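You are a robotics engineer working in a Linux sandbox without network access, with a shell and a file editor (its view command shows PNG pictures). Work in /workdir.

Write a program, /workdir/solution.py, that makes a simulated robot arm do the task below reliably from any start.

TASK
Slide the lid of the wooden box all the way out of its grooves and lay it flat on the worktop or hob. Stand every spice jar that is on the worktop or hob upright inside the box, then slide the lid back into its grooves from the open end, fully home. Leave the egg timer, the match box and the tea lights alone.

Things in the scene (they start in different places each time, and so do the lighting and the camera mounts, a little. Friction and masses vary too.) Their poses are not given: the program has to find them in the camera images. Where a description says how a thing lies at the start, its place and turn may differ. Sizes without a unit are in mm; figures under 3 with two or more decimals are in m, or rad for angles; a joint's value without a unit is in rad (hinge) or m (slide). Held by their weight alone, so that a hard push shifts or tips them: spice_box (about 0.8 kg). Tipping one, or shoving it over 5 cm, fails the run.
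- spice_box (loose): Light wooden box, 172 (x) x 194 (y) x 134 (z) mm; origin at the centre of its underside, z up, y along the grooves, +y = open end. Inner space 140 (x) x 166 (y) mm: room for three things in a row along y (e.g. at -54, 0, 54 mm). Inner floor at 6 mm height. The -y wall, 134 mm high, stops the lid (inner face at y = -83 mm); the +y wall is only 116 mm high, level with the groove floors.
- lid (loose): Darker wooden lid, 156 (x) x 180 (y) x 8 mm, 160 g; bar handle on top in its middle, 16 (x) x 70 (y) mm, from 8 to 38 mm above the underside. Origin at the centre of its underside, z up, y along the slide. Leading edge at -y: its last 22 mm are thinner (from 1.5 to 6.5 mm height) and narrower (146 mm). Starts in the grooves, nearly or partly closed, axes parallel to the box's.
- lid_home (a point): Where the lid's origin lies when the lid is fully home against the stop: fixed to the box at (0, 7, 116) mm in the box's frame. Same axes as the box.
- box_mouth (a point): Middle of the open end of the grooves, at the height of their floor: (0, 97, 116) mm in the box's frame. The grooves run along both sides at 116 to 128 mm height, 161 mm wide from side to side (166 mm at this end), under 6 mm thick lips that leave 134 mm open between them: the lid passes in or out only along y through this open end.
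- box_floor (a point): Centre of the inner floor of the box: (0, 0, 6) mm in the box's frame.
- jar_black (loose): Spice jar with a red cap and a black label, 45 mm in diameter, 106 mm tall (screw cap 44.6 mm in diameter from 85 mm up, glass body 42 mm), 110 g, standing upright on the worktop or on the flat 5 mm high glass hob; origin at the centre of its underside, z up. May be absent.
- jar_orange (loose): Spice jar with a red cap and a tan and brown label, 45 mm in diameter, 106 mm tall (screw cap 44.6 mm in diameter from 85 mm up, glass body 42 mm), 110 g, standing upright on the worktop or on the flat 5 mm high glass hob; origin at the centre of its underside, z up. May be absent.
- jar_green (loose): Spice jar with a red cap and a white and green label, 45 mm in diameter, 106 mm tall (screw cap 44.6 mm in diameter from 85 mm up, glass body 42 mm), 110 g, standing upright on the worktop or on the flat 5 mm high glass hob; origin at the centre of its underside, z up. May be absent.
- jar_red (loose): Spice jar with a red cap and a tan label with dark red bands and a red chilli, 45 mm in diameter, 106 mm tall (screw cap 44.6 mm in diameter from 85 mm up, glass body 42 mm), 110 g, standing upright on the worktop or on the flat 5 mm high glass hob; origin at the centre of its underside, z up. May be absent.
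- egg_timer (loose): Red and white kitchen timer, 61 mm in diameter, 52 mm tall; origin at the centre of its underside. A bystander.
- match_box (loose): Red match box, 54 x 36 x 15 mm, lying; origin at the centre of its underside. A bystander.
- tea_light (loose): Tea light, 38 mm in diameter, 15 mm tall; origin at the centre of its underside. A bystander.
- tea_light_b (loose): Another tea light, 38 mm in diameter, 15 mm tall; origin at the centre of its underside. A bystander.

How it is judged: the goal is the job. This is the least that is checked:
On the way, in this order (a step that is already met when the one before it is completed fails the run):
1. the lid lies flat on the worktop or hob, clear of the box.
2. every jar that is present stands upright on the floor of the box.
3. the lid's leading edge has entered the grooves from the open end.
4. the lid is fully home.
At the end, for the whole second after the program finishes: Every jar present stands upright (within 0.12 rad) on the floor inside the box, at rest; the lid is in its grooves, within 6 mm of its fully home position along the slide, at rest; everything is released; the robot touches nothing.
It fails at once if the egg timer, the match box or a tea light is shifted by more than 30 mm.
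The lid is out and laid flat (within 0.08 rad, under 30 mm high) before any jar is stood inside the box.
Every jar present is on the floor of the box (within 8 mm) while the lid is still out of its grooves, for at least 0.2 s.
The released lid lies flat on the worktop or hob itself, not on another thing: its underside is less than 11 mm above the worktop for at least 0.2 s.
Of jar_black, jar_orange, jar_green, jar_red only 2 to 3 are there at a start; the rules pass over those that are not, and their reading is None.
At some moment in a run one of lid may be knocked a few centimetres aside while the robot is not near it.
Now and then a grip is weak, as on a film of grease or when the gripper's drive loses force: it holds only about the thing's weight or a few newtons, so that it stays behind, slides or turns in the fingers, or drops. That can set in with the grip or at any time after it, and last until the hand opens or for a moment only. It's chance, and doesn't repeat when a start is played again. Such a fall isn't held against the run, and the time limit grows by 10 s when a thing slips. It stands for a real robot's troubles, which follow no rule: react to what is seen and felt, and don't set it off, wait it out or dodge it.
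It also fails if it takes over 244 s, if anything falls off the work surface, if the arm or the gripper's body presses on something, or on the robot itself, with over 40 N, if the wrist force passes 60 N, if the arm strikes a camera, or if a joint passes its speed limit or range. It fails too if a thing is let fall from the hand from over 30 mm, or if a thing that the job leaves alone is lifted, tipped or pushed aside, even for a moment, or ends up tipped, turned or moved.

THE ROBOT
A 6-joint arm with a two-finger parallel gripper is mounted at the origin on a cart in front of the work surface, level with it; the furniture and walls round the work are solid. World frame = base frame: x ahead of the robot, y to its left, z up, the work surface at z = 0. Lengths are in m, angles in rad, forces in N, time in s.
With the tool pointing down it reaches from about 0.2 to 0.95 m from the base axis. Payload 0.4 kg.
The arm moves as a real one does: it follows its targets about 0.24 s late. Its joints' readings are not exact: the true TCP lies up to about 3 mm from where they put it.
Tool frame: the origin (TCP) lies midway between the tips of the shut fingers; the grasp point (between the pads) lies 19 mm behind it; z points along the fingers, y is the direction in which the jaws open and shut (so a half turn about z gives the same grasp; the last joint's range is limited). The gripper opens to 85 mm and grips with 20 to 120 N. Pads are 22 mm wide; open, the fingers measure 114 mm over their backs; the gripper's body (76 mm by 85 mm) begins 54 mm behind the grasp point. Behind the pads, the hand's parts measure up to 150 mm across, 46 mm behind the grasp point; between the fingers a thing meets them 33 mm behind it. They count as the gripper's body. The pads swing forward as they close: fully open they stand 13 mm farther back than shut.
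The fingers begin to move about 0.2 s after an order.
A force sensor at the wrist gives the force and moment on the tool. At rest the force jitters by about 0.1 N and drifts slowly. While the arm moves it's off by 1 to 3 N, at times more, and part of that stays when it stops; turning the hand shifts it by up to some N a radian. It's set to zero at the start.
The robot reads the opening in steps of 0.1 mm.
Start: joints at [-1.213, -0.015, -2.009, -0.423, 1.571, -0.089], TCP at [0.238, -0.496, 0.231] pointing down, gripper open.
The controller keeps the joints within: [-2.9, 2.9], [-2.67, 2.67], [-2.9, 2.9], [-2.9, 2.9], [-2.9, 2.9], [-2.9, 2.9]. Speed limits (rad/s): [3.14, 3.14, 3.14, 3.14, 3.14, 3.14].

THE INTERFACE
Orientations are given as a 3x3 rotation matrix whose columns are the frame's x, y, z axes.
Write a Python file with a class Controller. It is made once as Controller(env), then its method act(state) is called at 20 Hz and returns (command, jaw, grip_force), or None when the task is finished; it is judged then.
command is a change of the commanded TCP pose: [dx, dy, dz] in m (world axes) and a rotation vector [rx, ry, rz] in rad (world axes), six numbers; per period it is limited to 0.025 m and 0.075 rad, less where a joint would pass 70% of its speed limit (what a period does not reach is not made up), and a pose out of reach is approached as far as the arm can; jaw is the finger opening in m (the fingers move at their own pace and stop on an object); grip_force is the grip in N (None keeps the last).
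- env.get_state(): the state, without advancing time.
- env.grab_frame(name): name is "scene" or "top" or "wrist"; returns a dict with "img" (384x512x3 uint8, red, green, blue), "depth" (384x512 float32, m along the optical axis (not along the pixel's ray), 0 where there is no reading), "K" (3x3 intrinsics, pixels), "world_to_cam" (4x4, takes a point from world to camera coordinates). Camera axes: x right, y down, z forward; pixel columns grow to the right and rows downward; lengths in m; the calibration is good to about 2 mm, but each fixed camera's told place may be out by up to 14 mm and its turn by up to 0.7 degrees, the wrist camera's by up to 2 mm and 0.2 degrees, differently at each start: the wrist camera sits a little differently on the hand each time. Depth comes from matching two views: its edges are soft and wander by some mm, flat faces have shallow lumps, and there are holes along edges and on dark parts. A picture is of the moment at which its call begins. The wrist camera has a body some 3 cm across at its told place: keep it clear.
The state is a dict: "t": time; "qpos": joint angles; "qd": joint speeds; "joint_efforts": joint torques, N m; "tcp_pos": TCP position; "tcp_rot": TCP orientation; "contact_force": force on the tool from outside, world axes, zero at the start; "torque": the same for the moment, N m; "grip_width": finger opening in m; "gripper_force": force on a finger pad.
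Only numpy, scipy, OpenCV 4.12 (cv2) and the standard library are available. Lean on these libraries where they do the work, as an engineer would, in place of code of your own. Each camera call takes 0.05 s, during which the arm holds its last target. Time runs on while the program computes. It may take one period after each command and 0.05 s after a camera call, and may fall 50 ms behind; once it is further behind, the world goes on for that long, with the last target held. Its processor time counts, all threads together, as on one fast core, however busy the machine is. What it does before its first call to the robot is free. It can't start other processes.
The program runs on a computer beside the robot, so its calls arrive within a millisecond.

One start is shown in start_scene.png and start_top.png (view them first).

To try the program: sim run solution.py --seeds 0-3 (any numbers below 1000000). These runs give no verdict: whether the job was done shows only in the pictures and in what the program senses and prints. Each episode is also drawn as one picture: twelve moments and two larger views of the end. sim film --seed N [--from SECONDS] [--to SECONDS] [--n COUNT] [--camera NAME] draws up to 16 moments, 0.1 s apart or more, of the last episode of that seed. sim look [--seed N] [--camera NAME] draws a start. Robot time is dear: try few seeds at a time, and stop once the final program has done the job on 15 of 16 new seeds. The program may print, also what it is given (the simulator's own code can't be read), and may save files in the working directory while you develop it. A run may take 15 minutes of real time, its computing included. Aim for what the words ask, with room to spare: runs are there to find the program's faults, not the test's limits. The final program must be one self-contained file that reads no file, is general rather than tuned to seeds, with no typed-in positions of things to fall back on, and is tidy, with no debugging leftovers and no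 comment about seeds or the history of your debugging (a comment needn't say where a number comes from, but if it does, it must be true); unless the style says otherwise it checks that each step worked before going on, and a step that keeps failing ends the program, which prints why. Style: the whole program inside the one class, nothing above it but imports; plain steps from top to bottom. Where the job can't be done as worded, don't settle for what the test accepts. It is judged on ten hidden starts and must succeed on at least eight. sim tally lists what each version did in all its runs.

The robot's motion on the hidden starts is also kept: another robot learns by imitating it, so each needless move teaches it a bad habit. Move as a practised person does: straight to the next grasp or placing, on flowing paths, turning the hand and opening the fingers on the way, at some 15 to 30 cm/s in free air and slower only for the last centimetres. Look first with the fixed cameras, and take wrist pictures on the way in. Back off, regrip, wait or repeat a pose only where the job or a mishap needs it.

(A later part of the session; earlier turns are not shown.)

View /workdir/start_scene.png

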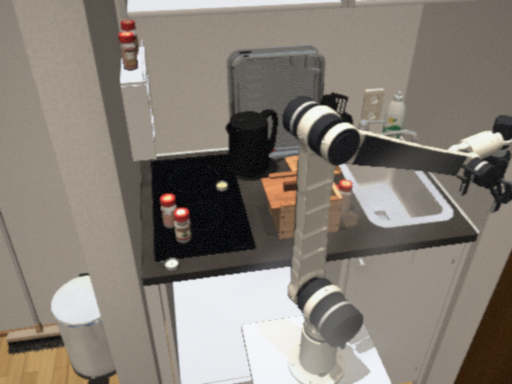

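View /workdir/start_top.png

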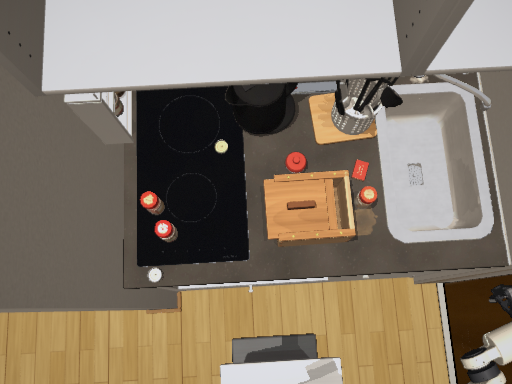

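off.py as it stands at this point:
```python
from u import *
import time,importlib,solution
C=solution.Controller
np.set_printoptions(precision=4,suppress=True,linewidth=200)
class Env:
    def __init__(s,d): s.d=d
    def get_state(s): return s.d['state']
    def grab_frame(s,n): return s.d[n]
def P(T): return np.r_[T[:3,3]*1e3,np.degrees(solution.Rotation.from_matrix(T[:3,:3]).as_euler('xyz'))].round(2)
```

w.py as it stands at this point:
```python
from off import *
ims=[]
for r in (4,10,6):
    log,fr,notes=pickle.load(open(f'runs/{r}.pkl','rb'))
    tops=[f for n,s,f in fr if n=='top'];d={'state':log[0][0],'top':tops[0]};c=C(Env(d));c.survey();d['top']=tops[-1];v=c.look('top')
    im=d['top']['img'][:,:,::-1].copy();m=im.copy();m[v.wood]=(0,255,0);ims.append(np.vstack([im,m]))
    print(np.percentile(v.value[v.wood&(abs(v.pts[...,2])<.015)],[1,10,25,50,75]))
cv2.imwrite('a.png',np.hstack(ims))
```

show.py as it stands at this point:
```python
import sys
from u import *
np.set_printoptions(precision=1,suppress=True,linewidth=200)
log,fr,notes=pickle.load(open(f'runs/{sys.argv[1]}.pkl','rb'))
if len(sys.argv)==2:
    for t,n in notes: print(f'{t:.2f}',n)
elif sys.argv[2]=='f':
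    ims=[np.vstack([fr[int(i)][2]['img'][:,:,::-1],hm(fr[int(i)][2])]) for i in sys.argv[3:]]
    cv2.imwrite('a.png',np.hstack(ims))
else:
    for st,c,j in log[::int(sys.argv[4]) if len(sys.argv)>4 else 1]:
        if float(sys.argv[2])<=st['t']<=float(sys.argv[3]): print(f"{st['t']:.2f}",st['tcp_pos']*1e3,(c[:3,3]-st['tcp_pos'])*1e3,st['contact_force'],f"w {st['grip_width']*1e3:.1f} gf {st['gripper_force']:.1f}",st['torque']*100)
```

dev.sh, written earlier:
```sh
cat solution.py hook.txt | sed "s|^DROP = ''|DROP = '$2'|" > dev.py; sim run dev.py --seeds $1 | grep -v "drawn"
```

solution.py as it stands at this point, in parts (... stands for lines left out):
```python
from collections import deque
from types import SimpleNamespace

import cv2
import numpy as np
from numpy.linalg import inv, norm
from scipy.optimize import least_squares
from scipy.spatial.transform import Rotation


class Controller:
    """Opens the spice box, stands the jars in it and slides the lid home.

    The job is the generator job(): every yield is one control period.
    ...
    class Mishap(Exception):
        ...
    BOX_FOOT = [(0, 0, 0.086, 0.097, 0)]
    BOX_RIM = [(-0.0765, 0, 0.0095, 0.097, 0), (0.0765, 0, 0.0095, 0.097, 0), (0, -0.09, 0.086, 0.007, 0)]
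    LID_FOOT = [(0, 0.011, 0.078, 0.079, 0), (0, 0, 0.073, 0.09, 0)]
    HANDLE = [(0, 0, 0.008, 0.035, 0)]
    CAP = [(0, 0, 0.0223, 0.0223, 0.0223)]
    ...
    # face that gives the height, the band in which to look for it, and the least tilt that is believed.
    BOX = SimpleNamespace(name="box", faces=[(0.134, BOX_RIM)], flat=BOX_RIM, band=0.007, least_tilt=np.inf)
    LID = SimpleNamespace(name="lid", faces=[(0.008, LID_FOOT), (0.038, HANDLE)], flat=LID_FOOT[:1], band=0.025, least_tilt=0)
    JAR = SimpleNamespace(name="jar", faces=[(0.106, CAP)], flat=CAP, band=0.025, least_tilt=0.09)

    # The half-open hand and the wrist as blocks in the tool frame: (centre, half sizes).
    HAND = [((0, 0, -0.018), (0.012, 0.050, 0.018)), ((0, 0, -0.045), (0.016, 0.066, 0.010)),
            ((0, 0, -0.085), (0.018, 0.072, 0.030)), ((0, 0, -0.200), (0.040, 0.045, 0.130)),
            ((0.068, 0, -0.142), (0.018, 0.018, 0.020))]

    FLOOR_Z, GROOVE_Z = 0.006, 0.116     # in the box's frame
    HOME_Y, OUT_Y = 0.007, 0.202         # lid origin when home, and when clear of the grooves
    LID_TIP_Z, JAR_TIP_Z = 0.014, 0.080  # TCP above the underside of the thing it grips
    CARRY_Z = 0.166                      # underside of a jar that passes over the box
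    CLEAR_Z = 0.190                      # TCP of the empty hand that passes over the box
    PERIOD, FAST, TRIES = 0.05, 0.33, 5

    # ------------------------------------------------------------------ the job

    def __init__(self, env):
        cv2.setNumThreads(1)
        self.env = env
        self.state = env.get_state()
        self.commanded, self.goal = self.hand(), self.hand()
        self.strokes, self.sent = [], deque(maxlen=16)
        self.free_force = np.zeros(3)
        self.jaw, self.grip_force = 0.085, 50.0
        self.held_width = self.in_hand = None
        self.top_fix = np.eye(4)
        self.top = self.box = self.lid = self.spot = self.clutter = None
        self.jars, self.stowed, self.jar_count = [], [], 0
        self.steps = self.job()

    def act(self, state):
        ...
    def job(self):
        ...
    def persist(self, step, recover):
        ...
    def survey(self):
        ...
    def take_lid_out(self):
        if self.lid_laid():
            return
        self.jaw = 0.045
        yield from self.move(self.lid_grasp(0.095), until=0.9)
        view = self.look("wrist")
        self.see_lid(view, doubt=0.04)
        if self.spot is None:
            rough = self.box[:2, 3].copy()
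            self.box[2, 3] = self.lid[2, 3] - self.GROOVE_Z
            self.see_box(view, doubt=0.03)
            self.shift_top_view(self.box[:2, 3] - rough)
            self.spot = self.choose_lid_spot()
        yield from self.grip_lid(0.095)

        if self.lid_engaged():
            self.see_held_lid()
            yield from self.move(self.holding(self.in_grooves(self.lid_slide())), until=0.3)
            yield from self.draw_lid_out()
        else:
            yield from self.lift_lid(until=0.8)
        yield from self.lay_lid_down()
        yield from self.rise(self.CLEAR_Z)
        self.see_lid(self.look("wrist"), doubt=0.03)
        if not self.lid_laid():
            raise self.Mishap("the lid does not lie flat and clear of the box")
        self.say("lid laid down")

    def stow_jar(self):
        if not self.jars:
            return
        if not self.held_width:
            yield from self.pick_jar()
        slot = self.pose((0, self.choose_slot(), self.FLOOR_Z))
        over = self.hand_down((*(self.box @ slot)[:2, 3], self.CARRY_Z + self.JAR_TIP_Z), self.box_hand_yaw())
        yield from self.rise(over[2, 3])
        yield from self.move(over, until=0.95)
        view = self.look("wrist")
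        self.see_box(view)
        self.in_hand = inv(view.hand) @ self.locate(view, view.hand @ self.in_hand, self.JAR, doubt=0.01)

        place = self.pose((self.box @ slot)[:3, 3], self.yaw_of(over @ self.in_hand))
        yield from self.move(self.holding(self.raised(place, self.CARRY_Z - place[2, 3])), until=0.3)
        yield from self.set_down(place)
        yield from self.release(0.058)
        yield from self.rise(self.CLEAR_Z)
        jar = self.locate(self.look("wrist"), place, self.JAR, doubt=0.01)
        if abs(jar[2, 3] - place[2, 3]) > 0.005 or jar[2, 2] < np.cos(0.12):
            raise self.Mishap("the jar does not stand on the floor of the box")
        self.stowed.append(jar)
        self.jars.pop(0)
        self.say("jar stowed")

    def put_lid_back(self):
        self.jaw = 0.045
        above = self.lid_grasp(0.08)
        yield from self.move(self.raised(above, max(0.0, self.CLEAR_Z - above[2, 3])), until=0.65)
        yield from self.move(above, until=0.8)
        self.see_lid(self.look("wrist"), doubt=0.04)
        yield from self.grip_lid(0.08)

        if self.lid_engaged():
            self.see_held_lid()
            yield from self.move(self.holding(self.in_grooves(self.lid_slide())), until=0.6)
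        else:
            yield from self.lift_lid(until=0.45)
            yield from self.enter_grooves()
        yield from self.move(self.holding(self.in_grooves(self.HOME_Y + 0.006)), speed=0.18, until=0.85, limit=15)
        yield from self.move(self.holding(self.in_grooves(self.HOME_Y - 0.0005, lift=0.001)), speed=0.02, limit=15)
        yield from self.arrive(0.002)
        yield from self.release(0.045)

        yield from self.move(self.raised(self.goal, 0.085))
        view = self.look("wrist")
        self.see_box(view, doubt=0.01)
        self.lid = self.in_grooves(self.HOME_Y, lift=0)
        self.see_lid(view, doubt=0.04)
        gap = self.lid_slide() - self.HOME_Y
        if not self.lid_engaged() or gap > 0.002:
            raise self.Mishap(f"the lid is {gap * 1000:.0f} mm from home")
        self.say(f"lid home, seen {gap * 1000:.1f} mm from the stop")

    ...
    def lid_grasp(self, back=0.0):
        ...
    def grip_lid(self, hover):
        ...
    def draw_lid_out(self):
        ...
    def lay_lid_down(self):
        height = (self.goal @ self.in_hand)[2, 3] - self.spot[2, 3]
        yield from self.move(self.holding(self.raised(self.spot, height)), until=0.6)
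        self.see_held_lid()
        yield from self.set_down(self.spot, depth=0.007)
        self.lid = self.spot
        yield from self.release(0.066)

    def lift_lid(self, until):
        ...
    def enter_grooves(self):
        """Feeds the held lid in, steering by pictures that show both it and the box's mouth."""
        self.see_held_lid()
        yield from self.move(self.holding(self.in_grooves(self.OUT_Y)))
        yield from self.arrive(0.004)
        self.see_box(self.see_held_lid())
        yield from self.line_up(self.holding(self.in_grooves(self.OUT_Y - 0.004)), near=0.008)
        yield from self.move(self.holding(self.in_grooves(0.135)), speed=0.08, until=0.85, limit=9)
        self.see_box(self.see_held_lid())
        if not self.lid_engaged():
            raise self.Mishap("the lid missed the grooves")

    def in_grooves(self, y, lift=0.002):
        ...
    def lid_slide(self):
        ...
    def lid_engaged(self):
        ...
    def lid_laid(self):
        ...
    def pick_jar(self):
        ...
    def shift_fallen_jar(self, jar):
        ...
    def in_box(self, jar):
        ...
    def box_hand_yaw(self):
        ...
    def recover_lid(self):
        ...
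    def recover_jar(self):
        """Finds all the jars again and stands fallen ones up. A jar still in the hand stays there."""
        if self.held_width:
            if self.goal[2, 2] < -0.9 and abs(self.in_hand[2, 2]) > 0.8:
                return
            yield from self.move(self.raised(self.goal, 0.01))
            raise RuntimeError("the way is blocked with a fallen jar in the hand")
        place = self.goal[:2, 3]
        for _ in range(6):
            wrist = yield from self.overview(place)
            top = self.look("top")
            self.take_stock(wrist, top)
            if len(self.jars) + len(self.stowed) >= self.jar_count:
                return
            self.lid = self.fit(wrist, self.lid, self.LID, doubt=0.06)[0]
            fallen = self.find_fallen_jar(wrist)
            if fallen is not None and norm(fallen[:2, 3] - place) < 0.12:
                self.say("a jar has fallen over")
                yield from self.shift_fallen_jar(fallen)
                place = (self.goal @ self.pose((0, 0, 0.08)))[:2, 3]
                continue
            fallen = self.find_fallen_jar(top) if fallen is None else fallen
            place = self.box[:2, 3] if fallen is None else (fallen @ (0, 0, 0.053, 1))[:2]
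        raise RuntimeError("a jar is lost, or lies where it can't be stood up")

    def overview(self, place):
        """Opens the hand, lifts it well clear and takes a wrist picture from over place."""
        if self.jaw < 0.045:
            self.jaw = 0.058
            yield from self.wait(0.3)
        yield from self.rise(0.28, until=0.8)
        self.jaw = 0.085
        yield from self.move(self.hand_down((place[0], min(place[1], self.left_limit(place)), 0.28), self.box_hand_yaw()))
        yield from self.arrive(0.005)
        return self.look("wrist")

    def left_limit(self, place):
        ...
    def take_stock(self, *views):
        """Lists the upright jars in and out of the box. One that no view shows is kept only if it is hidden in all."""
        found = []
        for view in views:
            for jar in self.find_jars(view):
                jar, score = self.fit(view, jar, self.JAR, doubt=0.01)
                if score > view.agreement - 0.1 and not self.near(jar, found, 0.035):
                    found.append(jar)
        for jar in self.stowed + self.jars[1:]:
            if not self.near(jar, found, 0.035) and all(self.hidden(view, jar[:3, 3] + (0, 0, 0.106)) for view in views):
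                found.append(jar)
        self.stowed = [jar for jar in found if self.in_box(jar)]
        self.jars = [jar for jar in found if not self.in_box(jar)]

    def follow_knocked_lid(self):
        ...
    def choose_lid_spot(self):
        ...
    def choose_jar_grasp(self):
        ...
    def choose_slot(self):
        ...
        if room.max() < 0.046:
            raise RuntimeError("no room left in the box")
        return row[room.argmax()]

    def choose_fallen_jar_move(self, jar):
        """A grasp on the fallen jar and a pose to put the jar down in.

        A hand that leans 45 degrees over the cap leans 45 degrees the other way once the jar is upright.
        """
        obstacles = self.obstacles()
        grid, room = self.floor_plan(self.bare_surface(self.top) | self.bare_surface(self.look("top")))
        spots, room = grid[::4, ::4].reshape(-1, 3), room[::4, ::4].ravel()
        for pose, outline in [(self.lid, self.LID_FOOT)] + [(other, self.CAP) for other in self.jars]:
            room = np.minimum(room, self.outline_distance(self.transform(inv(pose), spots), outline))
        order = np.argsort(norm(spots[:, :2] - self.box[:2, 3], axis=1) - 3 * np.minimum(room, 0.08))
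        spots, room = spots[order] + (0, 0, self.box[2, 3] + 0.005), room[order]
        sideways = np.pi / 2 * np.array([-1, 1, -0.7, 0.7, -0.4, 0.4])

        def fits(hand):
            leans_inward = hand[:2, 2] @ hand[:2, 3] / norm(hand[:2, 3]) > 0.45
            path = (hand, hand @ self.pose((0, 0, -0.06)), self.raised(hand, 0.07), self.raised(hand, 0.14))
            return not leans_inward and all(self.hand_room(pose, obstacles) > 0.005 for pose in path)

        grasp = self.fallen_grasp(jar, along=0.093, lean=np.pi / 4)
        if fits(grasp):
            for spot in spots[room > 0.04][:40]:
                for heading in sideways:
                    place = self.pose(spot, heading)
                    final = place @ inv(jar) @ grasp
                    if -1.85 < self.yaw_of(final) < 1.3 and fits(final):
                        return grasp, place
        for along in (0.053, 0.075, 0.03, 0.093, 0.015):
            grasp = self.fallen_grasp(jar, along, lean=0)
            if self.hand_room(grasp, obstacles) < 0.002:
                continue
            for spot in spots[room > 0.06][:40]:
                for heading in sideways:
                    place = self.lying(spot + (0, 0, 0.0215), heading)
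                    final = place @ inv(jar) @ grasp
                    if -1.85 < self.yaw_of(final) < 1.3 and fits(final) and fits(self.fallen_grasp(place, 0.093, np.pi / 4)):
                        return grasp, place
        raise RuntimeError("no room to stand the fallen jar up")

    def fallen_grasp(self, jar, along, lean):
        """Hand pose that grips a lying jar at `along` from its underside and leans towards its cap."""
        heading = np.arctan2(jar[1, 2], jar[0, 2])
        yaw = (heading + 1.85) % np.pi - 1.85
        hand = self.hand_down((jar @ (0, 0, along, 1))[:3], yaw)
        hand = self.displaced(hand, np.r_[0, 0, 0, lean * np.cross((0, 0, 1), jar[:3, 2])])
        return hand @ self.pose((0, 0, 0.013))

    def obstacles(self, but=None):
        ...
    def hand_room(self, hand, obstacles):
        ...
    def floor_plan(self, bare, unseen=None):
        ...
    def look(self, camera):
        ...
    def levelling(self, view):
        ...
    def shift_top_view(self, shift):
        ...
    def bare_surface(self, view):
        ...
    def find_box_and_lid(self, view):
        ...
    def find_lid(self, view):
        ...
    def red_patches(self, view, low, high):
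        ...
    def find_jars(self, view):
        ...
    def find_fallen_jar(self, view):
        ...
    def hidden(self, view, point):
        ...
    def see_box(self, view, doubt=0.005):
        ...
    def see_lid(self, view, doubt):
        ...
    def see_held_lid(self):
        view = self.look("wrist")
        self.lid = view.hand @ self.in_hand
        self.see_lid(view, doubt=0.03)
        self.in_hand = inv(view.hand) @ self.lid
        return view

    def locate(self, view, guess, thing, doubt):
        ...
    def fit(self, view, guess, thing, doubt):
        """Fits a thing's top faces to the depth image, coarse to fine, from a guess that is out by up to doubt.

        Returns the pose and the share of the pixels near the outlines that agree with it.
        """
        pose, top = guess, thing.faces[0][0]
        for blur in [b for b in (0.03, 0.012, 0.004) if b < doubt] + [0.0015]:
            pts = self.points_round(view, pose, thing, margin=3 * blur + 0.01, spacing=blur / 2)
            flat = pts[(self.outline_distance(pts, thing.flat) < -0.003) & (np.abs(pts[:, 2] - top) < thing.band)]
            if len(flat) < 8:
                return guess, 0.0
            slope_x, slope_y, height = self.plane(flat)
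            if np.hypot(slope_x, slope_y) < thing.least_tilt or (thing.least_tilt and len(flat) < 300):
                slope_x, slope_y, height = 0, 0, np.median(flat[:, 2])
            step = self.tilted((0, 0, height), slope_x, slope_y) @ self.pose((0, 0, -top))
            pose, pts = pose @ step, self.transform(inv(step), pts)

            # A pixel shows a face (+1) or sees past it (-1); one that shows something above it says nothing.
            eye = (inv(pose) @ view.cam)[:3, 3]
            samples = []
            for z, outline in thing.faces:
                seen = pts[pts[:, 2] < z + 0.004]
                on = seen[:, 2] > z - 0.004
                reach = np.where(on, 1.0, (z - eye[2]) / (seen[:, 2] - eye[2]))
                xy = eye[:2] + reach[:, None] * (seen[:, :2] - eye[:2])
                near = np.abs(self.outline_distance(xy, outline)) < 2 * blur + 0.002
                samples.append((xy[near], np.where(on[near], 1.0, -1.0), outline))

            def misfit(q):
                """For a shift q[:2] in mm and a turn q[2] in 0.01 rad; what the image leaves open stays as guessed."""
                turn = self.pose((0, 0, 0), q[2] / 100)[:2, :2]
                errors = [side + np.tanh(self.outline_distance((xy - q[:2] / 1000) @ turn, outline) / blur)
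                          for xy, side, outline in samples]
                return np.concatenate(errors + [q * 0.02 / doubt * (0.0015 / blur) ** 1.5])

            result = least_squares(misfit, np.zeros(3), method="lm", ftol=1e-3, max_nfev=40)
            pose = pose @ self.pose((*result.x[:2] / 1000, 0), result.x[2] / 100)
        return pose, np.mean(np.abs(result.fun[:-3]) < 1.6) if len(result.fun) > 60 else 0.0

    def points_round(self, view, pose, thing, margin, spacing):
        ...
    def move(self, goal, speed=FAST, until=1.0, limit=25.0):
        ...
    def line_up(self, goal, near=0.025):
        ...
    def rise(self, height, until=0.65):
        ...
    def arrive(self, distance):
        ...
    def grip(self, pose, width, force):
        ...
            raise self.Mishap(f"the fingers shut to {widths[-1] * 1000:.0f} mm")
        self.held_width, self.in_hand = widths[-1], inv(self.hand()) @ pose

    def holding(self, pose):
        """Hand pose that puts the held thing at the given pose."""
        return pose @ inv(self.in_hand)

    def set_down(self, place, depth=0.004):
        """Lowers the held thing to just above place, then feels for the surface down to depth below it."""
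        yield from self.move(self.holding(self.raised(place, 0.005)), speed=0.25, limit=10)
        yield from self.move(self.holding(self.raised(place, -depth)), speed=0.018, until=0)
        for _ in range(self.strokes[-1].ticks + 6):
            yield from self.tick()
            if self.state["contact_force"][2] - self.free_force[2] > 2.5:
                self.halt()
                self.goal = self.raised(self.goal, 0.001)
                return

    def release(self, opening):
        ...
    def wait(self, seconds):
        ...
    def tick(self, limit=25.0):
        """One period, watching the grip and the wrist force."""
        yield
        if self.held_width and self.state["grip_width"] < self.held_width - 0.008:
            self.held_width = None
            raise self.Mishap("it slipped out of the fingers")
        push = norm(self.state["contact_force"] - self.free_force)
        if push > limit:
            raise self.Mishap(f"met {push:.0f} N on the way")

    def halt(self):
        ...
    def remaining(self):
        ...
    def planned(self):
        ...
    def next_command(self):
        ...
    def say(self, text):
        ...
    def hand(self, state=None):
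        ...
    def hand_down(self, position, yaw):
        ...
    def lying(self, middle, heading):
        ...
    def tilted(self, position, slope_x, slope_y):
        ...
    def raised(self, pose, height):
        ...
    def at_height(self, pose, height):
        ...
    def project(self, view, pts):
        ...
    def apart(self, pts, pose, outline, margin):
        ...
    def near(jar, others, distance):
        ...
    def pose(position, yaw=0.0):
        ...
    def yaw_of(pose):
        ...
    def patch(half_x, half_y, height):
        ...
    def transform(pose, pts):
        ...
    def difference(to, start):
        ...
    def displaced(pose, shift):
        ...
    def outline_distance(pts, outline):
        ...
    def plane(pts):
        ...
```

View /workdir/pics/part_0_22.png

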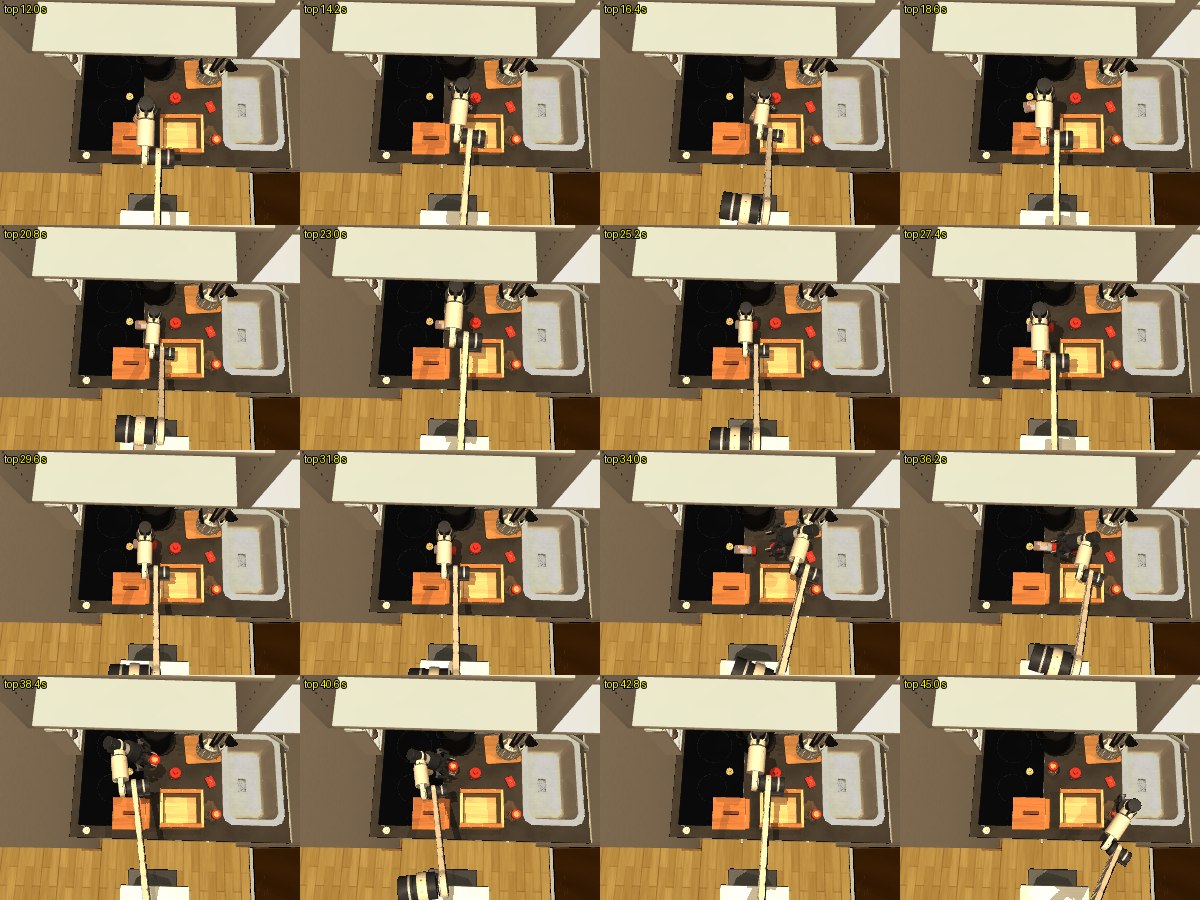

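```bash
cd /workdir; python3 - <<'E'
s=open('solution.py').read()
a=s.index("        obstacles = self.obstacles()\n        grid, room"); b=s.index("    def fallen_grasp")
s=s[:a]+'''        obstacles = self.obstacles()
        grid, room = self.floor_plan(self.bare_surface(self.top) | self.bare_surface(self.look("top")))
        cells, room = grid[::2, ::2].reshape(-1, 3), room[::2, ::2].ravel()
        for pose, outline in [(self.lid, self.LID_FOOT)] + [(other, self.CAP) for other in self.jars]:
            room = np.minimum(room, self.outline_distance(self.transform(inv(pose), cells), outline))
        taken = KDTree(cells[room <= 0, :2])
        spots = cells[(room > 0.035) & (cells[:, 0] < 0.72)] + (0, 0, self.box[2, 3] + 0.005)
        spots = spots[np.argsort(-taken.query(spots[:, :2])[0])][::len(spots) // 60 + 1]
        headings = np.radians([-90, 90, -60, 60, -120, 120, -30, 30, 0, -150, 150, 180])

        def fits(hand, margin):
            leans_inward = hand[:2, 2] @ hand[:2, 3] / norm(hand[:2, 3]) > 0.45
            if leans_inward or not self.YAW_RANGE[0] <= self.yaw_of(hand) <= self.YAW_RANGE[1]:
                return False
            path = (hand, hand @ self.pose((0, 0, -0.06)), self.raised(hand, 0.07), self.raised(hand, 0.14))
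            return all(self.hand_room(pose, obstacles) > margin for pose in path)

        for lean in self.LEANS:
            grasp = self.fallen_grasp(jar, 0.093, lean)
            if fits(grasp, 0.003):
                for place in (self.pose(spot, heading) for heading in headings for spot in spots):
                    if fits(place @ inv(jar) @ grasp, 0.01):
                        return grasp, place

        grasps = [self.fallen_grasp(jar, along, 0) for along in (0.053, 0.072, 0.034, 0.093, 0.015)]
        for grasp in [grasp for grasp in grasps if fits(grasp, 0.002)][:2]:
            for place in (self.lying(spot + (0, 0, 0.0215), heading) for heading in headings for spot in spots):
                ends = self.transform(place, np.array([(0, 0, 0.01), (0, 0, 0.096)]))
                if (taken.query(ends[:, :2])[0].min() > 0.036 and fits(place @ inv(jar) @ grasp, 0.008)
                        and fits(self.fallen_grasp(place, 0.093, self.LEANS[1]), 0.012)):
                    return grasp, place
        raise RuntimeError("no room to stand the fallen jar up")

'''+s[b:]
s=s.replace("yaw = (heading + 1.85) % np.pi - 1.85","yaw = (heading - self.YAW_RANGE[0]) % np.pi + self.YAW_RANGE[0]")
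s=s.replace("    PERIOD, FAST","""    YAW_RANGE = (-1.85, 1.3)             # of the hand at a fallen jar, to keep the last joint in range
    LEANS = np.radians([45, 35])         # of the hand over a fallen jar's cap
    PERIOD, FAST""")
s=s.replace("from scipy.spatial.transform","from scipy.spatial import KDTree\nfrom scipy.spatial.transform")
s=s.replace("A hand that leans 45 degrees over the cap leans 45 degrees the other way once the jar is upright.","A hand that leans over the cap leans the other way, by the rest of a right angle, once the jar is upright.")
a=s.index("        place = self.goal[:2, 3]\n        for _ in range(6)"); b=s.index("    def overview")
s=s[:a]+'''        place, last = self.goal[:2, 3], None
        for _ in range(12):
            wrist = yield from self.overview(place)
            top = self.look("top")
            self.take_stock(wrist, top)
            if len(self.jars) + len(self.stowed) >= self.jar_count:
                return
            lid, score = self.fit(wrist, self.lid, self.LID, doubt=0.06)
            if score > wrist.agreement:
                self.lid = lid
            fallen = self.find_fallen_jar(wrist)
            at_rest = fallen is not None and last is not None and norm(fallen[:3, 3] - last[:3, 3]) < 0.004
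            if at_rest:
                self.say("a jar has fallen over")
                yield from self.shift_fallen_jar(fallen)
                place, last = (self.goal @ (0, 0, 0.08, 1))[:2], None
                continue
            last = self.find_fallen_jar(top) if fallen is None else fallen
            place = (self.lid if last is None else last @ self.pose((0, 0, 0.053)))[:2, 3]
        raise RuntimeError("a jar is lost, or lies where it can't be stood up")

'''+s[b:]
open('solution.py','w').write(s)
E
cat > w.py <<'E'
from off import *
inv=np.linalg.inv
rng=np.random.default_rng(0);res={};tm=[]
for k in range(12):
    d=load(k);c=C(Env(d));c.say=lambda t:0;c.survey();c.lid=c.choose_lid_spot()
    j0=c.jars.pop(int(np.argmax([j[1,3] for j in c.jars])))
    b=c.bare_surface(c.top).copy();px=c.project(c.top,j0[None,:3,3]+(0,0,.05))[0];cv2.circle(b,(int(px[0]),int(px[1])),17,1,-1);c.bare_surface=lambda v:b
    n=0;o=''
    while n<12:
        j=c.lying((rng.uniform(.42,.7),rng.uniform(-.32,.35),.027),rng.uniform(-np.pi,np.pi))
        e=c.transform(j,np.array([(0,0,z) for z in(.01,.05,.1)]));ob=c.obstacles();ob=ob[ob[:,2]<.07]
        if np.linalg.norm(e[:,None,:2]-ob[None,:,:2],axis=2).min()<.024: continue
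        n+=1;t=time.process_time()
        try: g,p=c.choose_fallen_jar_move(j);r='S' if p[2,2]>.9 else 'L'
        except RuntimeError:
            r='x' if any(c.hand_room(c.fallen_grasp(j,a,0),c.obstacles())>.002 for a in (.053,.072,.034,.093,.015)) else '-'
        o+=r;tm.append(time.process_time()-t)
    print(k,o)
print(np.percentile(tm,[50,100]))
E
python3 w.py
```

```text
0 SLSLLLLLLLLL
1 LLLL-LLLLLLL
2 SLLLLSLLLLLL
3 LLLLLLSLLLLL
4 LLLSLLSLLL-S
5 LSLLLLSSLSLL
6 LLSSLSLSSLSL
7 LSLLSLLSLSLL
8 LLLLLLLL-L-L
9 -S-L-LLSLLLL
10 S-L-LLLSLLLL
11 SSLLLLSLLLSS
[0.0485 0.189 ]
```

```bash
cd /workdir; bash dev.sh 21-21 "w>.03 and p[2]>.2 and p[1]<.22"; bash dev.sh 23-24 "w>.03 and p[2]>.16 and n==1"; bash dev.sh 25-26 "w<.03 and n==0 and p[1]-s.box[1,3]>.135";  bash dev.sh 27-28 "w<.03 and n>0 and p[2]>.12 and p[1]-s.box[1,3]<.195"
```

```text
seed 21: ran (16.45 s, 0.05 s of it while the program computed)
  peaks (forces smoothed over 0.04 s; joint_speed as a share of its limit): {'wrist_N': 11.33, 'joint_speed': 0.32}
  printed:
      0.00 s  found the box and 3 jars
      7.95 s  lid laid down
     11.80 s  [FORCED DROP]
     12.10 s  [weak True gf 0.0 w 48.9]
     12.45 s  stow_jar: it slipped out of the fingers
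     12.45 s  [weak False gf 0.0 w 34.3]
           13.35   fit#9 jar [474.5, -236.0, 2.5, 0.0, 0.0, 0.0] moved [0.1, 0.1, 0.5, 0.0, 0.0, 0.0] 0.71 inbox [-54.0, -158.6, 3.8, 0.0, 0.0, 9.0]
           14.95   fit#13 jar [473.7, -238.6, 1.2, 0.0, 0.0, -0.0] moved [-0.3, -1.2, -0.8, 0.0, 0.0, -0.0] 0.77 inbox [-54.3, -161.4, 2.5, 0.0, 0.0, 9.0]
     14.95 s  a jar has fallen over
     14.95 s  fallen [0.603 0.021 0.022] axis [0.97 0.23 0.  ]
     14.95 s  giving up: no room to stand the fallen jar up
    saved 18
1 run
seed 23: ran (71.05 s, 0.2 s of it while the program computed)
  peaks (forces smoothed over 0.04 s; joint_speed as a share of its limit): {'wrist_N': 10.6, 'joint_speed': 0.34}
  printed:
      0.00 s  found the box and 3 jars
      7.75 s  lid laid down
     14.85 s  jar stowed
     19.00 s  [FORCED DROP]
     19.30 s  [weak True gf 0.0 w 48.9]
     19.65 s  stow_jar: it slipped out of the fingers
     19.65 s  [weak False gf 0.0 w 34.2]
           20.85   fit#12 jar [488.2, -158.6, 5.5, 0.0, 0.0, -0.0] moved [1.0, -0.7, 3.5, 0.0, 0.0, -0.0] 0.79 inbox [0.4, -54.4, 5.1, 0.0, 0.0, 8.6]
           22.05   fit#14 jar [551.0, 391.1, 30.5, 35.2, -0.0, -0.0] moved [-0.0, 71.3, 28.5, 35.2, -0.0, -0.0] 0.95 inbox [-19.8, 498.6, 30.1, 35.2, -0.0, 8.6]
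           22.05   fit#14 jar [487.8, -157.3, 5.9, 0.0, 0.0, -0.0] moved [0.6, 0.0, 3.9, 0.0, 0.0, -0.0] 0.77 inbox [-0.2, -53.2, 5.5, 0.0, 0.0, 8.6]
     29.60 s  jar stowed
           31.75   fit#18 jar [551.0, 391.1, 30.5, 35.2, -0.0, -0.0] moved [0.0, 0.0, 0.0, 0.0, 0.0, -0.0] 0.00 inbox [-22.3, 496.9, 30.2, 35.2, -0.0, 8.8]
     31.75 s  stow_jar: the jar is not where it should be
           33.6   fit#20 jar [487.8, -156.7, 6.3, 0.0, 0.0, -0.0] moved [1.5, 0.2, 4.3, 0.0, 0.0, -0.0] 0.77 inbox [-1.1, -54.2, 6.0, 0.0, 0.0, 8.8]
           33.6   fit#20 jar [494.0, -104.9, 6.3, 0.0, 0.0, 0.0] moved [-0.8, -3.1, 4.3, 0.0, 0.0, 0.0] 0.78 inbox [-2.9, -2.0, 6.0, 0.0, 0.0, 8.8]
           33.6   fit#20 lid [449.2, 136.2, 6.1, -0.0, 0.4, -11.0] moved [-59.6, -12.4, 0.4, 0.1, 0.0, -2.1] 0.97 inbox [-84.0, 229.4, 5.8, -0.0, 0.4, -2.2]
           34.0   fit#22 jar [497.4, -104.2, 5.4, 0.0, 0.0, -0.0] moved [2.1, -1.9, 3.4, 0.0, 0.0, -0.0] 0.76 inbox [0.4, -0.8, 5.2, 0.0, 0.0, 8.8]
     34.00 s  a jar has fallen over
     34.00 s  fallen [0.503 0.309 0.029] axis [ 0.82 -0.58  0.  ]
     34.00 s  grasp [0.546 0.278 0.016] z [ 0.  0. -1.] place [0.71  0.323 0.027] axis [ 0. -1.  0.] final z [ 0.  0. -1.]
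           44.7667   fit#25 jar [496.7, -103.3, 5.8, 0.0, 0.0, 0.0] moved [0.9, -0.1, 3.8, 0.0, 0.0, 0.0] 0.70 inbox [-0.4, -0.1, 5.5, 0.0, 0.0, 8.8]
           45.1167   fit#27 jar [495.5, -105.4, 6.4, 0.0, 0.0, 0.0] moved [1.2, -3.2, 4.4, 0.0, 0.0, 0.0] 0.75 inbox [-1.3, -2.3, 6.1, 0.0, 0.0, 8.8]
     45.12 s  a jar has fallen over
     45.12 s  fallen [0.707 0.322 0.029] axis [ 0.01 -1.    0.  ]
     45.12 s  grasp [0.707 0.238 0.02 ] z [-0.    0.71 -0.71] place [ 0.67  -0.01   0.005] axis [0. 0. 1.] final z [ 0.   -0.71 -0.71]
           55.3167   fit#30 jar [487.1, -158.6, 5.6, 0.0, 0.0, -0.0] moved [0.7, -0.5, 3.6, 0.0, 0.0, -0.0] 0.78 inbox [-1.5, -56.2, 5.4, 0.0, 0.0, 8.8]
           55.3167   fit#30 jar [496.7, -100.0, 6.6, 0.0, 0.0, -0.0] moved [2.5, 3.3, 4.6, 0.0, 0.0, -0.0] 0.70 inbox [-0.9, 3.2, 6.3, 0.0, 0.0, 8.8]
     61.42 s  jar stowed
           61.4167   fit#34 lid [452.7, 139.8, 4.8, -0.8, -0.1, -11.5] moved [1.7, 1.5, 0.6, -1.0, 0.3, -0.6] 0.80 inbox [-81.8, 233.6, 4.4, -0.8, -0.1, -2.7]
     69.62 s  lid home, seen -2.5 mm from the stop
     69.62 s  done
    saved 20
seed 24: ran (52.13 s, 0.13 s of it while the program computed)
  peaks (forces smoothed over 0.04 s; joint_speed as a share of its limit): {'wrist_N': 9.75, 'joint_speed': 0.32}
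  printed:
      0.00 s  found the box and 3 jars
      7.85 s  lid laid down
     15.20 s  jar stowed
     17.80 s  [weak True gf 16.8 w 43.9]
     18.15 s  stow_jar: it slipped out of the fingers
     18.15 s  [weak False gf 0.0 w 27.7]
           19.6   fit#12 jar [474.5, -141.5, 6.7, 0.0, 0.0, 0.0] moved [3.5, -1.6, 4.7, 0.0, 0.0, 0.0] 0.78 inbox [0.4, -52.0, 9.1, 0.0, 0.0, 1.2]
           19.6   fit#12 jar [403.8, -265.3, 1.3, 0.0, 0.0, -0.0] moved [1.0, -2.3, -0.7, 0.0, 0.0, -0.0] 0.79 inbox [-67.7, -177.3, 3.7, 0.0, 0.0, 1.2]
     22.50 s  [FORCED DROP]
     22.80 s  [weak True gf 0.0 w 49.0]
     23.15 s  stow_jar: it slipped out of the fingers
     23.15 s  [weak False gf 0.0 w 34.3]
           24.1   fit#15 jar [471.3, -139.5, 5.7, 0.0, 0.0, -0.0] moved [-1.1, -0.1, 3.7, 0.0, 0.0, -0.0] 0.75 inbox [-2.9, -50.1, 8.1, 0.0, 0.0, 1.2]
     26.60 s  [weak True gf 16.7 w 43.9]
     26.95 s  stow_jar: it slipped out of the fingers
     26.95 s  [weak False gf 0.0 w 29.0]
           28.4   fit#18 jar [473.3, -140.4, 6.2, 0.0, 0.0, 0.0] moved [1.1, -0.4, 4.2, 0.0, 0.0, 0.0] 0.74 inbox [-0.9, -50.9, 8.6, 0.0, 0.0, 1.2]
           28.4   fit#18 jar [444.6, 314.2, 4.0, 0.0, 0.0, 0.0] moved [1.3, 2.7, 2.0, 0.0, 0.0, 0.0] 0.76 inbox [-39.3, 403.0, 6.4, 0.0, 0.0, 1.2]
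     34.60 s  jar stowed
     42.45 s  jar stowed
     50.65 s  lid home, seen -1.9 mm from the stop
     50.65 s  done
    saved 19
2 run
seed 25: ran (45.71 s, 0.06 s of it while the program computed)
  peaks (forces smoothed over 0.04 s; joint_speed as a share of its limit): {'wrist_N': 10.19, 'joint_speed': 0.31}
  printed:
      0.00 s  found the box and 3 jars
      4.95 s  [FORCED DROP]
      5.25 s  [weak True gf 0.0 w 20.7]
           5.35   fit#4 lid [534.0, 105.5, 115.6, 0.2, 0.1, -3.7] moved [0.0, 0.0, 0.0, 0.0, 0.0, 0.0] 0.00 inbox [-1.5, 193.3, 117.2, 0.2, 0.1, 0.1]
           5.35   fit#4 lid [531.0, 104.1, 45.6, -26.0, 1.6, -4.5] moved [1.8, 30.0, 0.1, -0.6, -0.0, -0.4] 0.99 inbox [-4.4, 191.6, 47.2, -26.0, 1.6, -0.7]
      5.60 s  take_lid_out: it slipped out of the fingers
      5.60 s  [weak False gf 0.0 w 5.9]
     12.85 s  lid laid down
     20.30 s  jar stowed
     28.70 s  jar stowed
     36.65 s  jar stowed
     44.30 s  lid home, seen -1.9 mm from the stop
     44.30 s  done
    saved 22
seed 26: ran (37.43 s, 0.07 s of it while the program computed)
  peaks (forces smoothed over 0.04 s; joint_speed as a share of its limit): {'wrist_N': 7.78, 'joint_speed': 0.3}
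  printed:
      0.00 s  found the box and 3 jars
      4.90 s  [FORCED DROP]
      5.20 s  [weak True gf 0.0 w 20.6]
           5.25   fit#4 lid [515.1, 83.3, 86.3, -14.8, 0.1, 2.5] moved [-0.6, -5.4, -28.4, -15.1, -0.1, -0.2] 0.97 inbox [-3.5, 187.3, 86.9, -14.8, 0.1, -0.1]
      5.55 s  take_lid_out: it slipped out of the fingers
      5.55 s  [weak False gf 0.0 w 5.8]
     14.80 s  jar stowed
     21.05 s  jar stowed
     27.75 s  jar stowed
     36.00 s  lid home, seen -2.8 mm from the stop
     36.00 s  done
    saved 21
2 run
seed 27: ran (37.6 s, 0.1 s of it while the program computed)
  peaks (forces smoothed over 0.04 s; joint_speed as a share of its limit): {'wrist_N': 9.08, 'joint_speed': 0.33}
  printed:
      0.00 s  found the box and 2 jars
      7.65 s  lid laid down
     14.20 s  [weak True gf 17.1 w 43.9]
     14.75 s  [weak False gf 51.0 w 43.2]
     15.50 s  jar stowed
     21.95 s  jar stowed
     26.60 s  [FORCED DROP]
     26.90 s  [weak True gf 0.0 w 20.7]
     27.25 s  put_lid_back: it slipped out of the fingers
     27.25 s  [weak False gf 0.0 w 5.9]
           30.0   fit#18 lid [486.4, 21.1, -0.7, 4.1, 0.7, -3.7] moved [0.7, -41.6, -0.1, 0.5, 0.0, -0.7] 0.78 inbox [6.7, 148.8, 1.4, 4.1, 0.7, 1.1]
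     36.15 s  lid home, seen -1.7 mm from the stop
     36.15 s  done
    saved 23
seed 28: ran (42.08 s, 0.07 s of it while the program computed)
  peaks (forces smoothed over 0.04 s; joint_speed as a share of its limit): {'wrist_N': 8.61, 'joint_speed': 0.34}
  printed:
      0.00 s  found the box and 2 jars
      7.95 s  lid laid down
     15.45 s  jar stowed
     21.75 s  jar stowed
     25.85 s  [FORCED DROP]
     26.15 s  [weak True gf 0.0 w 20.7]
     26.50 s  put_lid_back: it slipped out of the fingers
     26.50 s  [weak False gf 0.0 w 5.9]
     30.80 s  [weak True gf 25.5 w 15.6]
           30.95   fit#19 lid [534.2, 107.8, 2.7, -0.3, 0.3, -11.7] moved [1.0, 2.2, -9.5, 0.3, -0.5, 0.1] 0.98 inbox [2.8, 200.6, 4.6, -0.3, 0.3, -1.3]
     31.15 s  put_lid_back: it slipped out of the fingers
     31.15 s  [weak False gf 0.0 w 2.1]
     40.65 s  lid home, seen -2.2 mm from the stop
     40.65 s  done
    saved 24
2 run
```

```bash
cd /workdir; cat > w.py <<'E'
from off import *
inv=np.linalg.inv
np.set_printoptions(precision=1)
for r in list(range(4,12))+[17,19,20,21,22,23,24]:
    log,fr,notes=pickle.load(open(f'runs/{r}.pkl','rb'))
    t=np.array([l[0]['t'] for l in log]);p=np.array([l[0]['tcp_pos'] for l in log]);F=np.array([l[0]['contact_force'] for l in log]);w=np.array([l[0]['grip_width'] for l in log]);j=np.array([l[2] for l in log])
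    held=np.where((j==0)&(w<.017))[0];e=held[-1];s=e
    while p[s,1]<p[e,1]+.185 and j[s]==0:s-=1
    f=F[s:e+1,1]-F[s-4:s+1,1].mean();m=np.convolve(f,np.ones(5)/5,'valid')
    s0=held[0]+8;f2=np.convolve(F[s0:s0+28,1]-F[held[0]-6:held[0]-2,1].mean(),np.ones(5)/5,'valid')
    print(r,'push max',m[:-10].max().round(1),'end',f[-6:],'z',(F[s:e-8,2]-F[s,2]).min().round(1),(F[s:e-8,2]-F[s,2]).max().round(1),'pull',f2.min().round(1))
log,fr=pickle.load(open('data/e.pkl','rb'));s,f=fr[1];Pp,ok=cloud(f['top']);q=Pp[ok];q=q[np.linalg.norm(q[:,:2]-s['tcp_pos'][:2],axis=1)<.07];print('wrist top',np.percentile(q[:,2],99)-s['tcp_pos'][2])
np.set_printoptions(precision=3)
log,fr,notes=pickle.load(open('runs/18.pkl','rb'))
d={'state':log[0][0],'top':fr[0][2]};c=C(Env(d));c.survey();print(P(c.box));print([n for t,n in notes if 'box [' in n][1])
c.shift_top_view(np.array(eval([n for t,n in notes if 'box [' in n][1].split('box ')[1].split(' moved')[0])[:2])/1e3-c.box[:2,3]);c.box[:2,3]=np.array(eval([n for t,n in notes if 'box [' in n][1].split('box ')[1].split(' moved')[0])[:2])/1e3
c.lid=c.choose_lid_spot();j=c.lying(np.array([0.603,0.021,0.022])+.053*np.array([.97,.23,0]),.233);c.jars=[x for x in c.jars if x[1,3]<0];ob=c.obstacles()
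for a in (.015,.034,.053,.063,.072,.08,.093):
  print(a,[round(min(c.hand_room(c.raised(c.fallen_grasp(j,a,l),h),ob) for h in (0,.07,.14)),3) for l in (-.3,-.15,0,.15,.3)])
E
python3 w.py; python3 show.py 23 | tail -22
```

```text
4 push max 0.3 end [-0.5 -0.2 -0.2 -0.5 -0.4  1. ] z -0.2 1.1 pull -2.0
5 push max 0.7 end [0.3 0.  0.2 0.1 1.6 2.5] z -0.3 1.2 pull -2.4
6 push max 0.6 end [-0.2  0.5 -0.5  0.   0.2  1.6] z -0.4 1.2 pull -1.7
7 push max -0.4 end [-0.7 -0.9 -1.  -0.6 -0.7 -0.8] z -0.9 1.3 pull -1.5
8 push max 0.7 end [0.1 0.2 0.1 0.  0.4 0. ] z -1.3 0.2 pull -2.7
9 push max 1.8 end [-0.4 -1.8 -1.3 -0.2 -0.6  0. ] z -1.0 10.4 pull -2.0
10 push max 0.7 end [-0.4 -0.3 -0.2 -0.1  0.4  0.1] z -0.5 1.2 pull -1.8
11 push max 0.3 end [ 0.2  0.6 -0.1  1.5  1.2  1.9] z -1.2 0.2 pull -2.5
17 push max 1.3 end [0.1 0.9 0.6 0.5 1.1 1.9] z -1.0 0.7 pull -2.4
19 push max 0.4 end [0.  0.3 0.  0.9 1.2 2.1] z -1.1 0.9 pull -1.2
20 push max 0.1 end [-0.3 -0.1  0.5  0.9  2.   3.1] z -1.0 1.1 pull -2.9
21 push max 0.5 end [-0.  -0.3  0.1  0.1  1.4  2.4] z -1.3 1.0 pull -2.0
22 push max 0.4 end [-0.6 -0.2 -0.4 -0.6 -0.7 -0.2] z -0.9 0.8 pull -2.3
23 push max 0.4 end [-0.4 -0.5 -0.4 -0.2 -0.2 -0.2] z -1.1 0.9 pull -2.6
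24 push max 0.6 end [ 0.  -0.4  0.1  0.6  1.6  2.9] z -0.3 1.0 pull -3.2
wrist top 0.2717087586879877
  0.00 s  found the box and 3 jars
[564.58 -77.54  -0.9    0.     0.    -9.48]
  fit#2 lid [561.8, -30.3, 114.5, -0.1, 0.4, -9.0] moved [-10.7, -12.0, -0.3, -0.1, 0.4, 0.4] 0.98 inbox [-10.7, 46.4, 115.7, -0.1, 0.4, 0.4]
0.015 [np.float64(0.02), np.float64(0.02), np.float64(0.02), np.float64(0.02), np.float64(0.02)]
0.034 [np.float64(0.02), np.float64(0.02), np.float64(0.02), np.float64(0.02), np.float64(0.02)]
0.053 [np.float64(0.02), np.float64(0.02), np.float64(0.02), np.float64(0.02), np.float64(0.02)]
0.063 [np.float64(0.02), np.float64(0.02), np.float64(0.02), np.float64(0.02), np.float64(0.02)]
0.072 [np.float64(0.02), np.float64(0.02), np.float64(0.02), np.float64(0.02), np.float64(0.02)]
0.08 [np.float64(0.02), np.float64(0.02), np.float64(0.02), np.float64(0.02), np.float64(0.02)]
0.093 [np.float64(0.02), np.float64(0.02), np.float64(0.02), np.float64(0.02), np.float64(0.02)]
21.95   fit#13 lid [491.4, 144.4, 4.0, -0.4, 0.8, -5.8] moved [4.1, 2.1, 0.3, -0.3, 0.0, -1.4] 0.87 inbox [2.5, 269.8, 6.1, -0.4, 0.8, -1.1]
23.40   fit#14 lid [489.0, 144.1, 2.7, -0.2, 0.4, -4.5] moved [-2.3, -0.5, -0.1, -0.2, 0.4, 1.3] 0.99 inbox [0.2, 269.3, 4.7, -0.2, 0.4, 0.2]
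25.20   fit#15 lid [485.1, 143.5, 12.4, -0.3, 0.8, -4.8] moved [-0.9, 0.8, 0.1, 0.0, -0.2, -0.2] 0.98 inbox [-3.7, 268.4, 14.5, -0.3, 0.8, -0.1]
26.15   fit#16 lid [484.9, 79.0, 118.4, -0.1, -0.2, -4.9] moved [-0.1, 0.2, 0.0, -0.0, -0.0, -0.0] 0.98 inbox [1.4, 204.1, 120.5, -0.1, -0.2, -0.1]
26.15   fit#16 box [468.9, -124.4, -2.0, 0.0, 0.0, -4.6] moved [2.2, 0.1, 0.0, 0.0, 0.0, 0.1] 0.99
26.60 [FORCED DROP]
26.90 [weak True gf 0.0 w 20.7]
27.25 put_lid_back: it slipped out of the fingers
27.25 [weak False gf 0.0 w 5.9]
28.85   fit#17 lid [487.9, 62.5, 2.0, 3.6, 0.6, -3.0] moved [-0.4, -3.7, 0.1, -0.0, -0.1, 1.8] 0.97 inbox [3.9, 187.8, 4.0, 3.6, 0.6, 1.6]
28.85   fit#17 box [467.2, -126.7, -2.1, 0.0, 0.0, -4.8] moved [-1.5, -2.4, -0.1, 0.0, 0.0, -0.2] 0.97
30.00   fit#18 lid [486.4, 21.1, -0.7, 4.1, 0.7, -3.7] moved [0.7, -41.6, -0.1, 0.5, 0.0, -0.7] 0.78 inbox [6.7, 148.8, 1.4, 4.1, 0.7, 1.1]
30.00   fit#18 lid [489.2, 63.1, 2.3, 3.5, 0.6, -3.1] moved [0.3, 10.9, 0.1, -0.3, -0.0, -0.1] 0.98 inbox [5.9, 191.0, 4.4, 3.5, 0.6, 1.7]
32.15   fit#19 lid [487.3, 72.0, 84.0, 3.5, 1.0, -3.3] moved [-1.4, 0.8, 0.1, 0.1, -0.0, -0.2] 0.98 inbox [3.3, 199.7, 86.1, 3.5, 1.0, 1.5]
32.50   fit#20 lid [487.4, 74.5, 114.3, 2.3, 0.5, -3.8] moved [-0.0, -0.0, 0.0, -0.0, 0.0, -0.0] 0.98 inbox [3.2, 202.2, 116.4, 2.3, 0.5, 1.0]
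32.50   fit#20 box [469.2, -125.1, -1.8, 0.0, 0.0, -4.7] moved [1.8, 1.7, 0.3, 0.0, 0.0, 0.1] 0.98
33.70   fit#21 lid [481.7, 23.3, 116.6, -0.3, -0.1, -4.8] moved [-0.1, -0.1, -0.1, 0.0, -0.0, 0.0] 0.98 inbox [0.2, 148.9, 118.5, -0.3, -0.1, -0.1]
33.70   fit#21 box [468.4, -126.0, -2.0, 0.0, 0.0, -4.8] moved [-0.7, -0.9, -0.2, 0.0, 0.0, -0.1] 0.98
36.15   fit#22 box [466.8, -124.3, -2.2, 0.0, 0.0, -4.8] moved [-1.8, 1.5, -0.2, 0.0, 0.0, 0.0] 0.98
36.15   fit#22 lid [469.6, -119.2, 113.7, -0.1, 0.4, -4.3] moved [2.5, -1.7, -0.1, -0.1, 0.4, 0.5] 0.98 inbox [2.5, 5.3, 115.9, -0.1, 0.4, 0.5]
36.15 lid home, seen -1.7 mm from the stop
36.15 done
```

```bash
cd /workdir; python3 - <<'E'
s=open('solution.py').read()
s=s.replace("((0, 0, -0.200), (0.040, 0.045, 0.130))","((0, 0, -0.178), (0.040, 0.045, 0.105))")
# fit: reject a result that wandered off
s=s.replace("""        return pose, np.mean(np.abs(result.fun[:-3]) < 1.6) if len(result.fun) > 60 else 0.0""",
"""        if len(result.fun) < 60 or norm((pose - guess) @ (0, 0, top, 1)) > 2 * doubt + 0.02:
            return guess, 0.0
        return pose, np.mean(np.abs(result.fun[:-3]) < 1.6)""")
s=s.replace("""                if score > view.agreement - 0.1 and not self.near(jar, found, 0.035):""",
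"""                standing = jar[2, 2] > np.cos(0.12) and abs(jar[2, 3] - 0.005) < 0.013
                if standing and score > view.agreement - 0.15 and not self.near(jar, found, 0.035):""")
s=s.replace("""        yield from self.move(self.holding(self.in_grooves(0.135)), speed=0.08, until=0.85, limit=9)
        self.see_box(self.see_held_lid())
        if not self.lid_engaged():
            raise self.Mishap("the lid missed the grooves")
""","""        start = self.box
        for y in (0.160, 0.125):
            yield from self.move(self.holding(self.in_grooves(y)), speed=0.08, until=0.85, limit=9)
            self.see_box(self.see_held_lid(), doubt=0.015)
            if norm(self.box[:2, 3] - start[:2, 3]) > 0.007:
                raise self.Mishap("the lid catches and shoves the box")
        if not self.lid_engaged():
            raise self.Mishap("the lid missed the grooves")

    def push_lid_home(self):
        \"\"\"The box slides at a few newtons, so the push stops at the first steady resistance.\"\"\"
        yield from self.move(self.holding(self.in_grooves(self.HOME_Y + 0.006)), speed=0.18, until=0)
        stroke, drag = self.strokes[-1], []
        while stroke.done < 0.85 * stroke.ticks:
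            yield from self.tick(limit=15)
            drag.append(self.state["contact_force"] @ self.box[:3, 1])
            if len(drag) > 8 and np.mean(drag[-5:]) - np.mean(drag[:4]) > 2.0:
                raise self.Mishap("the lid jams")
        yield from self.move(self.holding(self.in_grooves(self.HOME_Y - 0.0005, lift=0.001)), speed=0.02, limit=15)
        yield from self.arrive(0.002)
""")
s=s.replace("""        yield from self.move(self.holding(self.in_grooves(self.HOME_Y + 0.006)), speed=0.18, until=0.85, limit=15)
        yield from self.move(self.holding(self.in_grooves(self.HOME_Y - 0.0005, lift=0.001)), speed=0.02, limit=15)
        yield from self.arrive(0.002)
        yield from self.release(0.045)""","""        yield from self.push_lid_home()
        yield from self.release(0.045)""")
# re-look after a felt slip
s=s.replace("""        view = self.look("wrist")
        self.see_box(view)
        self.in_hand = inv(view.hand) @ self.locate(view, view.hand @ self.in_hand, self.JAR, doubt=0.01)
""","""        self.see_box(self.see_held_jar())
""")
s=s.replace("""        yield from self.set_down(place)
""","""        yield from self.set_down(place, look_again=self.see_held_jar)
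""")
s=s.replace("self.set_down(self.spot, depth=0.007)","self.set_down(self.spot, depth=0.007, look_again=self.see_held_lid)")
s=s.replace("""        self.in_hand = inv(view.hand) @ self.lid
        return view
""","""        self.in_hand, self.wavered = inv(view.hand) @ self.lid, False
        return view

    def see_held_jar(self):
        view = self.look("wrist")
        jar = self.locate(view, view.hand @ self.in_hand, self.JAR, doubt=0.01)
        self.in_hand, self.wavered = inv(view.hand) @ jar, False
        return view
""")
s=s.replace("""place, depth=0.004):
        \"\"\"Lowers the held thing to just above place, then feels for the surface down to depth below it.\"\"\"
        yield from self.move(self.holding(self.raised(place, 0.005)), speed=0.25, limit=10)
""","""place, depth=0.004, look_again=None):
        \"\"\"Lowers the held thing to just above place, then feels for the surface down to depth below it.

        If the grip has wavered, look_again finds out on the way how the thing now sits in the fingers.
        \"\"\"
        yield from self.move(self.holding(self.raised(place, 0.005)), speed=0.25, until=0.65, limit=10)
        if self.wavered and look_again:
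            look_again()
            yield from self.move(self.holding(self.raised(place, 0.005)), until=0)
        while self.strokes:
            yield from self.tick(limit=10)
""")
s=s.replace("""        push = norm(self.state""","""        if self.held_width and self.state["gripper_force"] < 0.7 * self.grip_force:
            self.wavered = True
        push = norm(self.state""")
s=s.replace("self.held_width = self.in_hand = None","self.held_width, self.in_hand, self.wavered = None, None, False")
open('solution.py','w').write(s)
E
sed -i "s/if 'box \[' in n/if ' box [' in n and 'inbox' not in n/g" w.py; sed -i 's/^for r in list.*/for r in []:/' w.py; python3 w.py
```

```text
wrist top 0.2717087586879877
  0.00 s  found the box and 3 jars
[564.58 -77.54  -0.9    0.     0.    -9.48]
  fit#2 box [552.6, -87.7, -1.4, 0.0, 0.0, -9.0] moved [-10.4, -11.8, 0.1, 0.0, 0.0, 0.4] 0.98
0.015 [np.float64(0.0), np.float64(0.0), np.float64(0.0), np.float64(0.0), np.float64(0.0)]
0.034 [np.float64(0.0), np.float64(0.0), np.float64(0.0), np.float64(0.0), np.float64(0.0)]
0.053 [np.float64(0.0), np.float64(0.0), np.float64(0.0), np.float64(0.0), np.float64(0.0)]
0.063 [np.float64(0.0), np.float64(0.0), np.float64(0.0), np.float64(0.0), np.float64(0.0)]
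0.072 [np.float64(0.0), np.float64(0.0), np.float64(0.0), np.float64(0.0), np.float64(0.0)]
0.08 [np.float64(0.0), np.float64(0.0), np.float64(0.0), np.float64(0.0), np.float64(0.0)]
0.093 [np.float64(0.0), np.float64(0.0), np.float64(0.0), np.float64(0.0), np.float64(0.0)]
```

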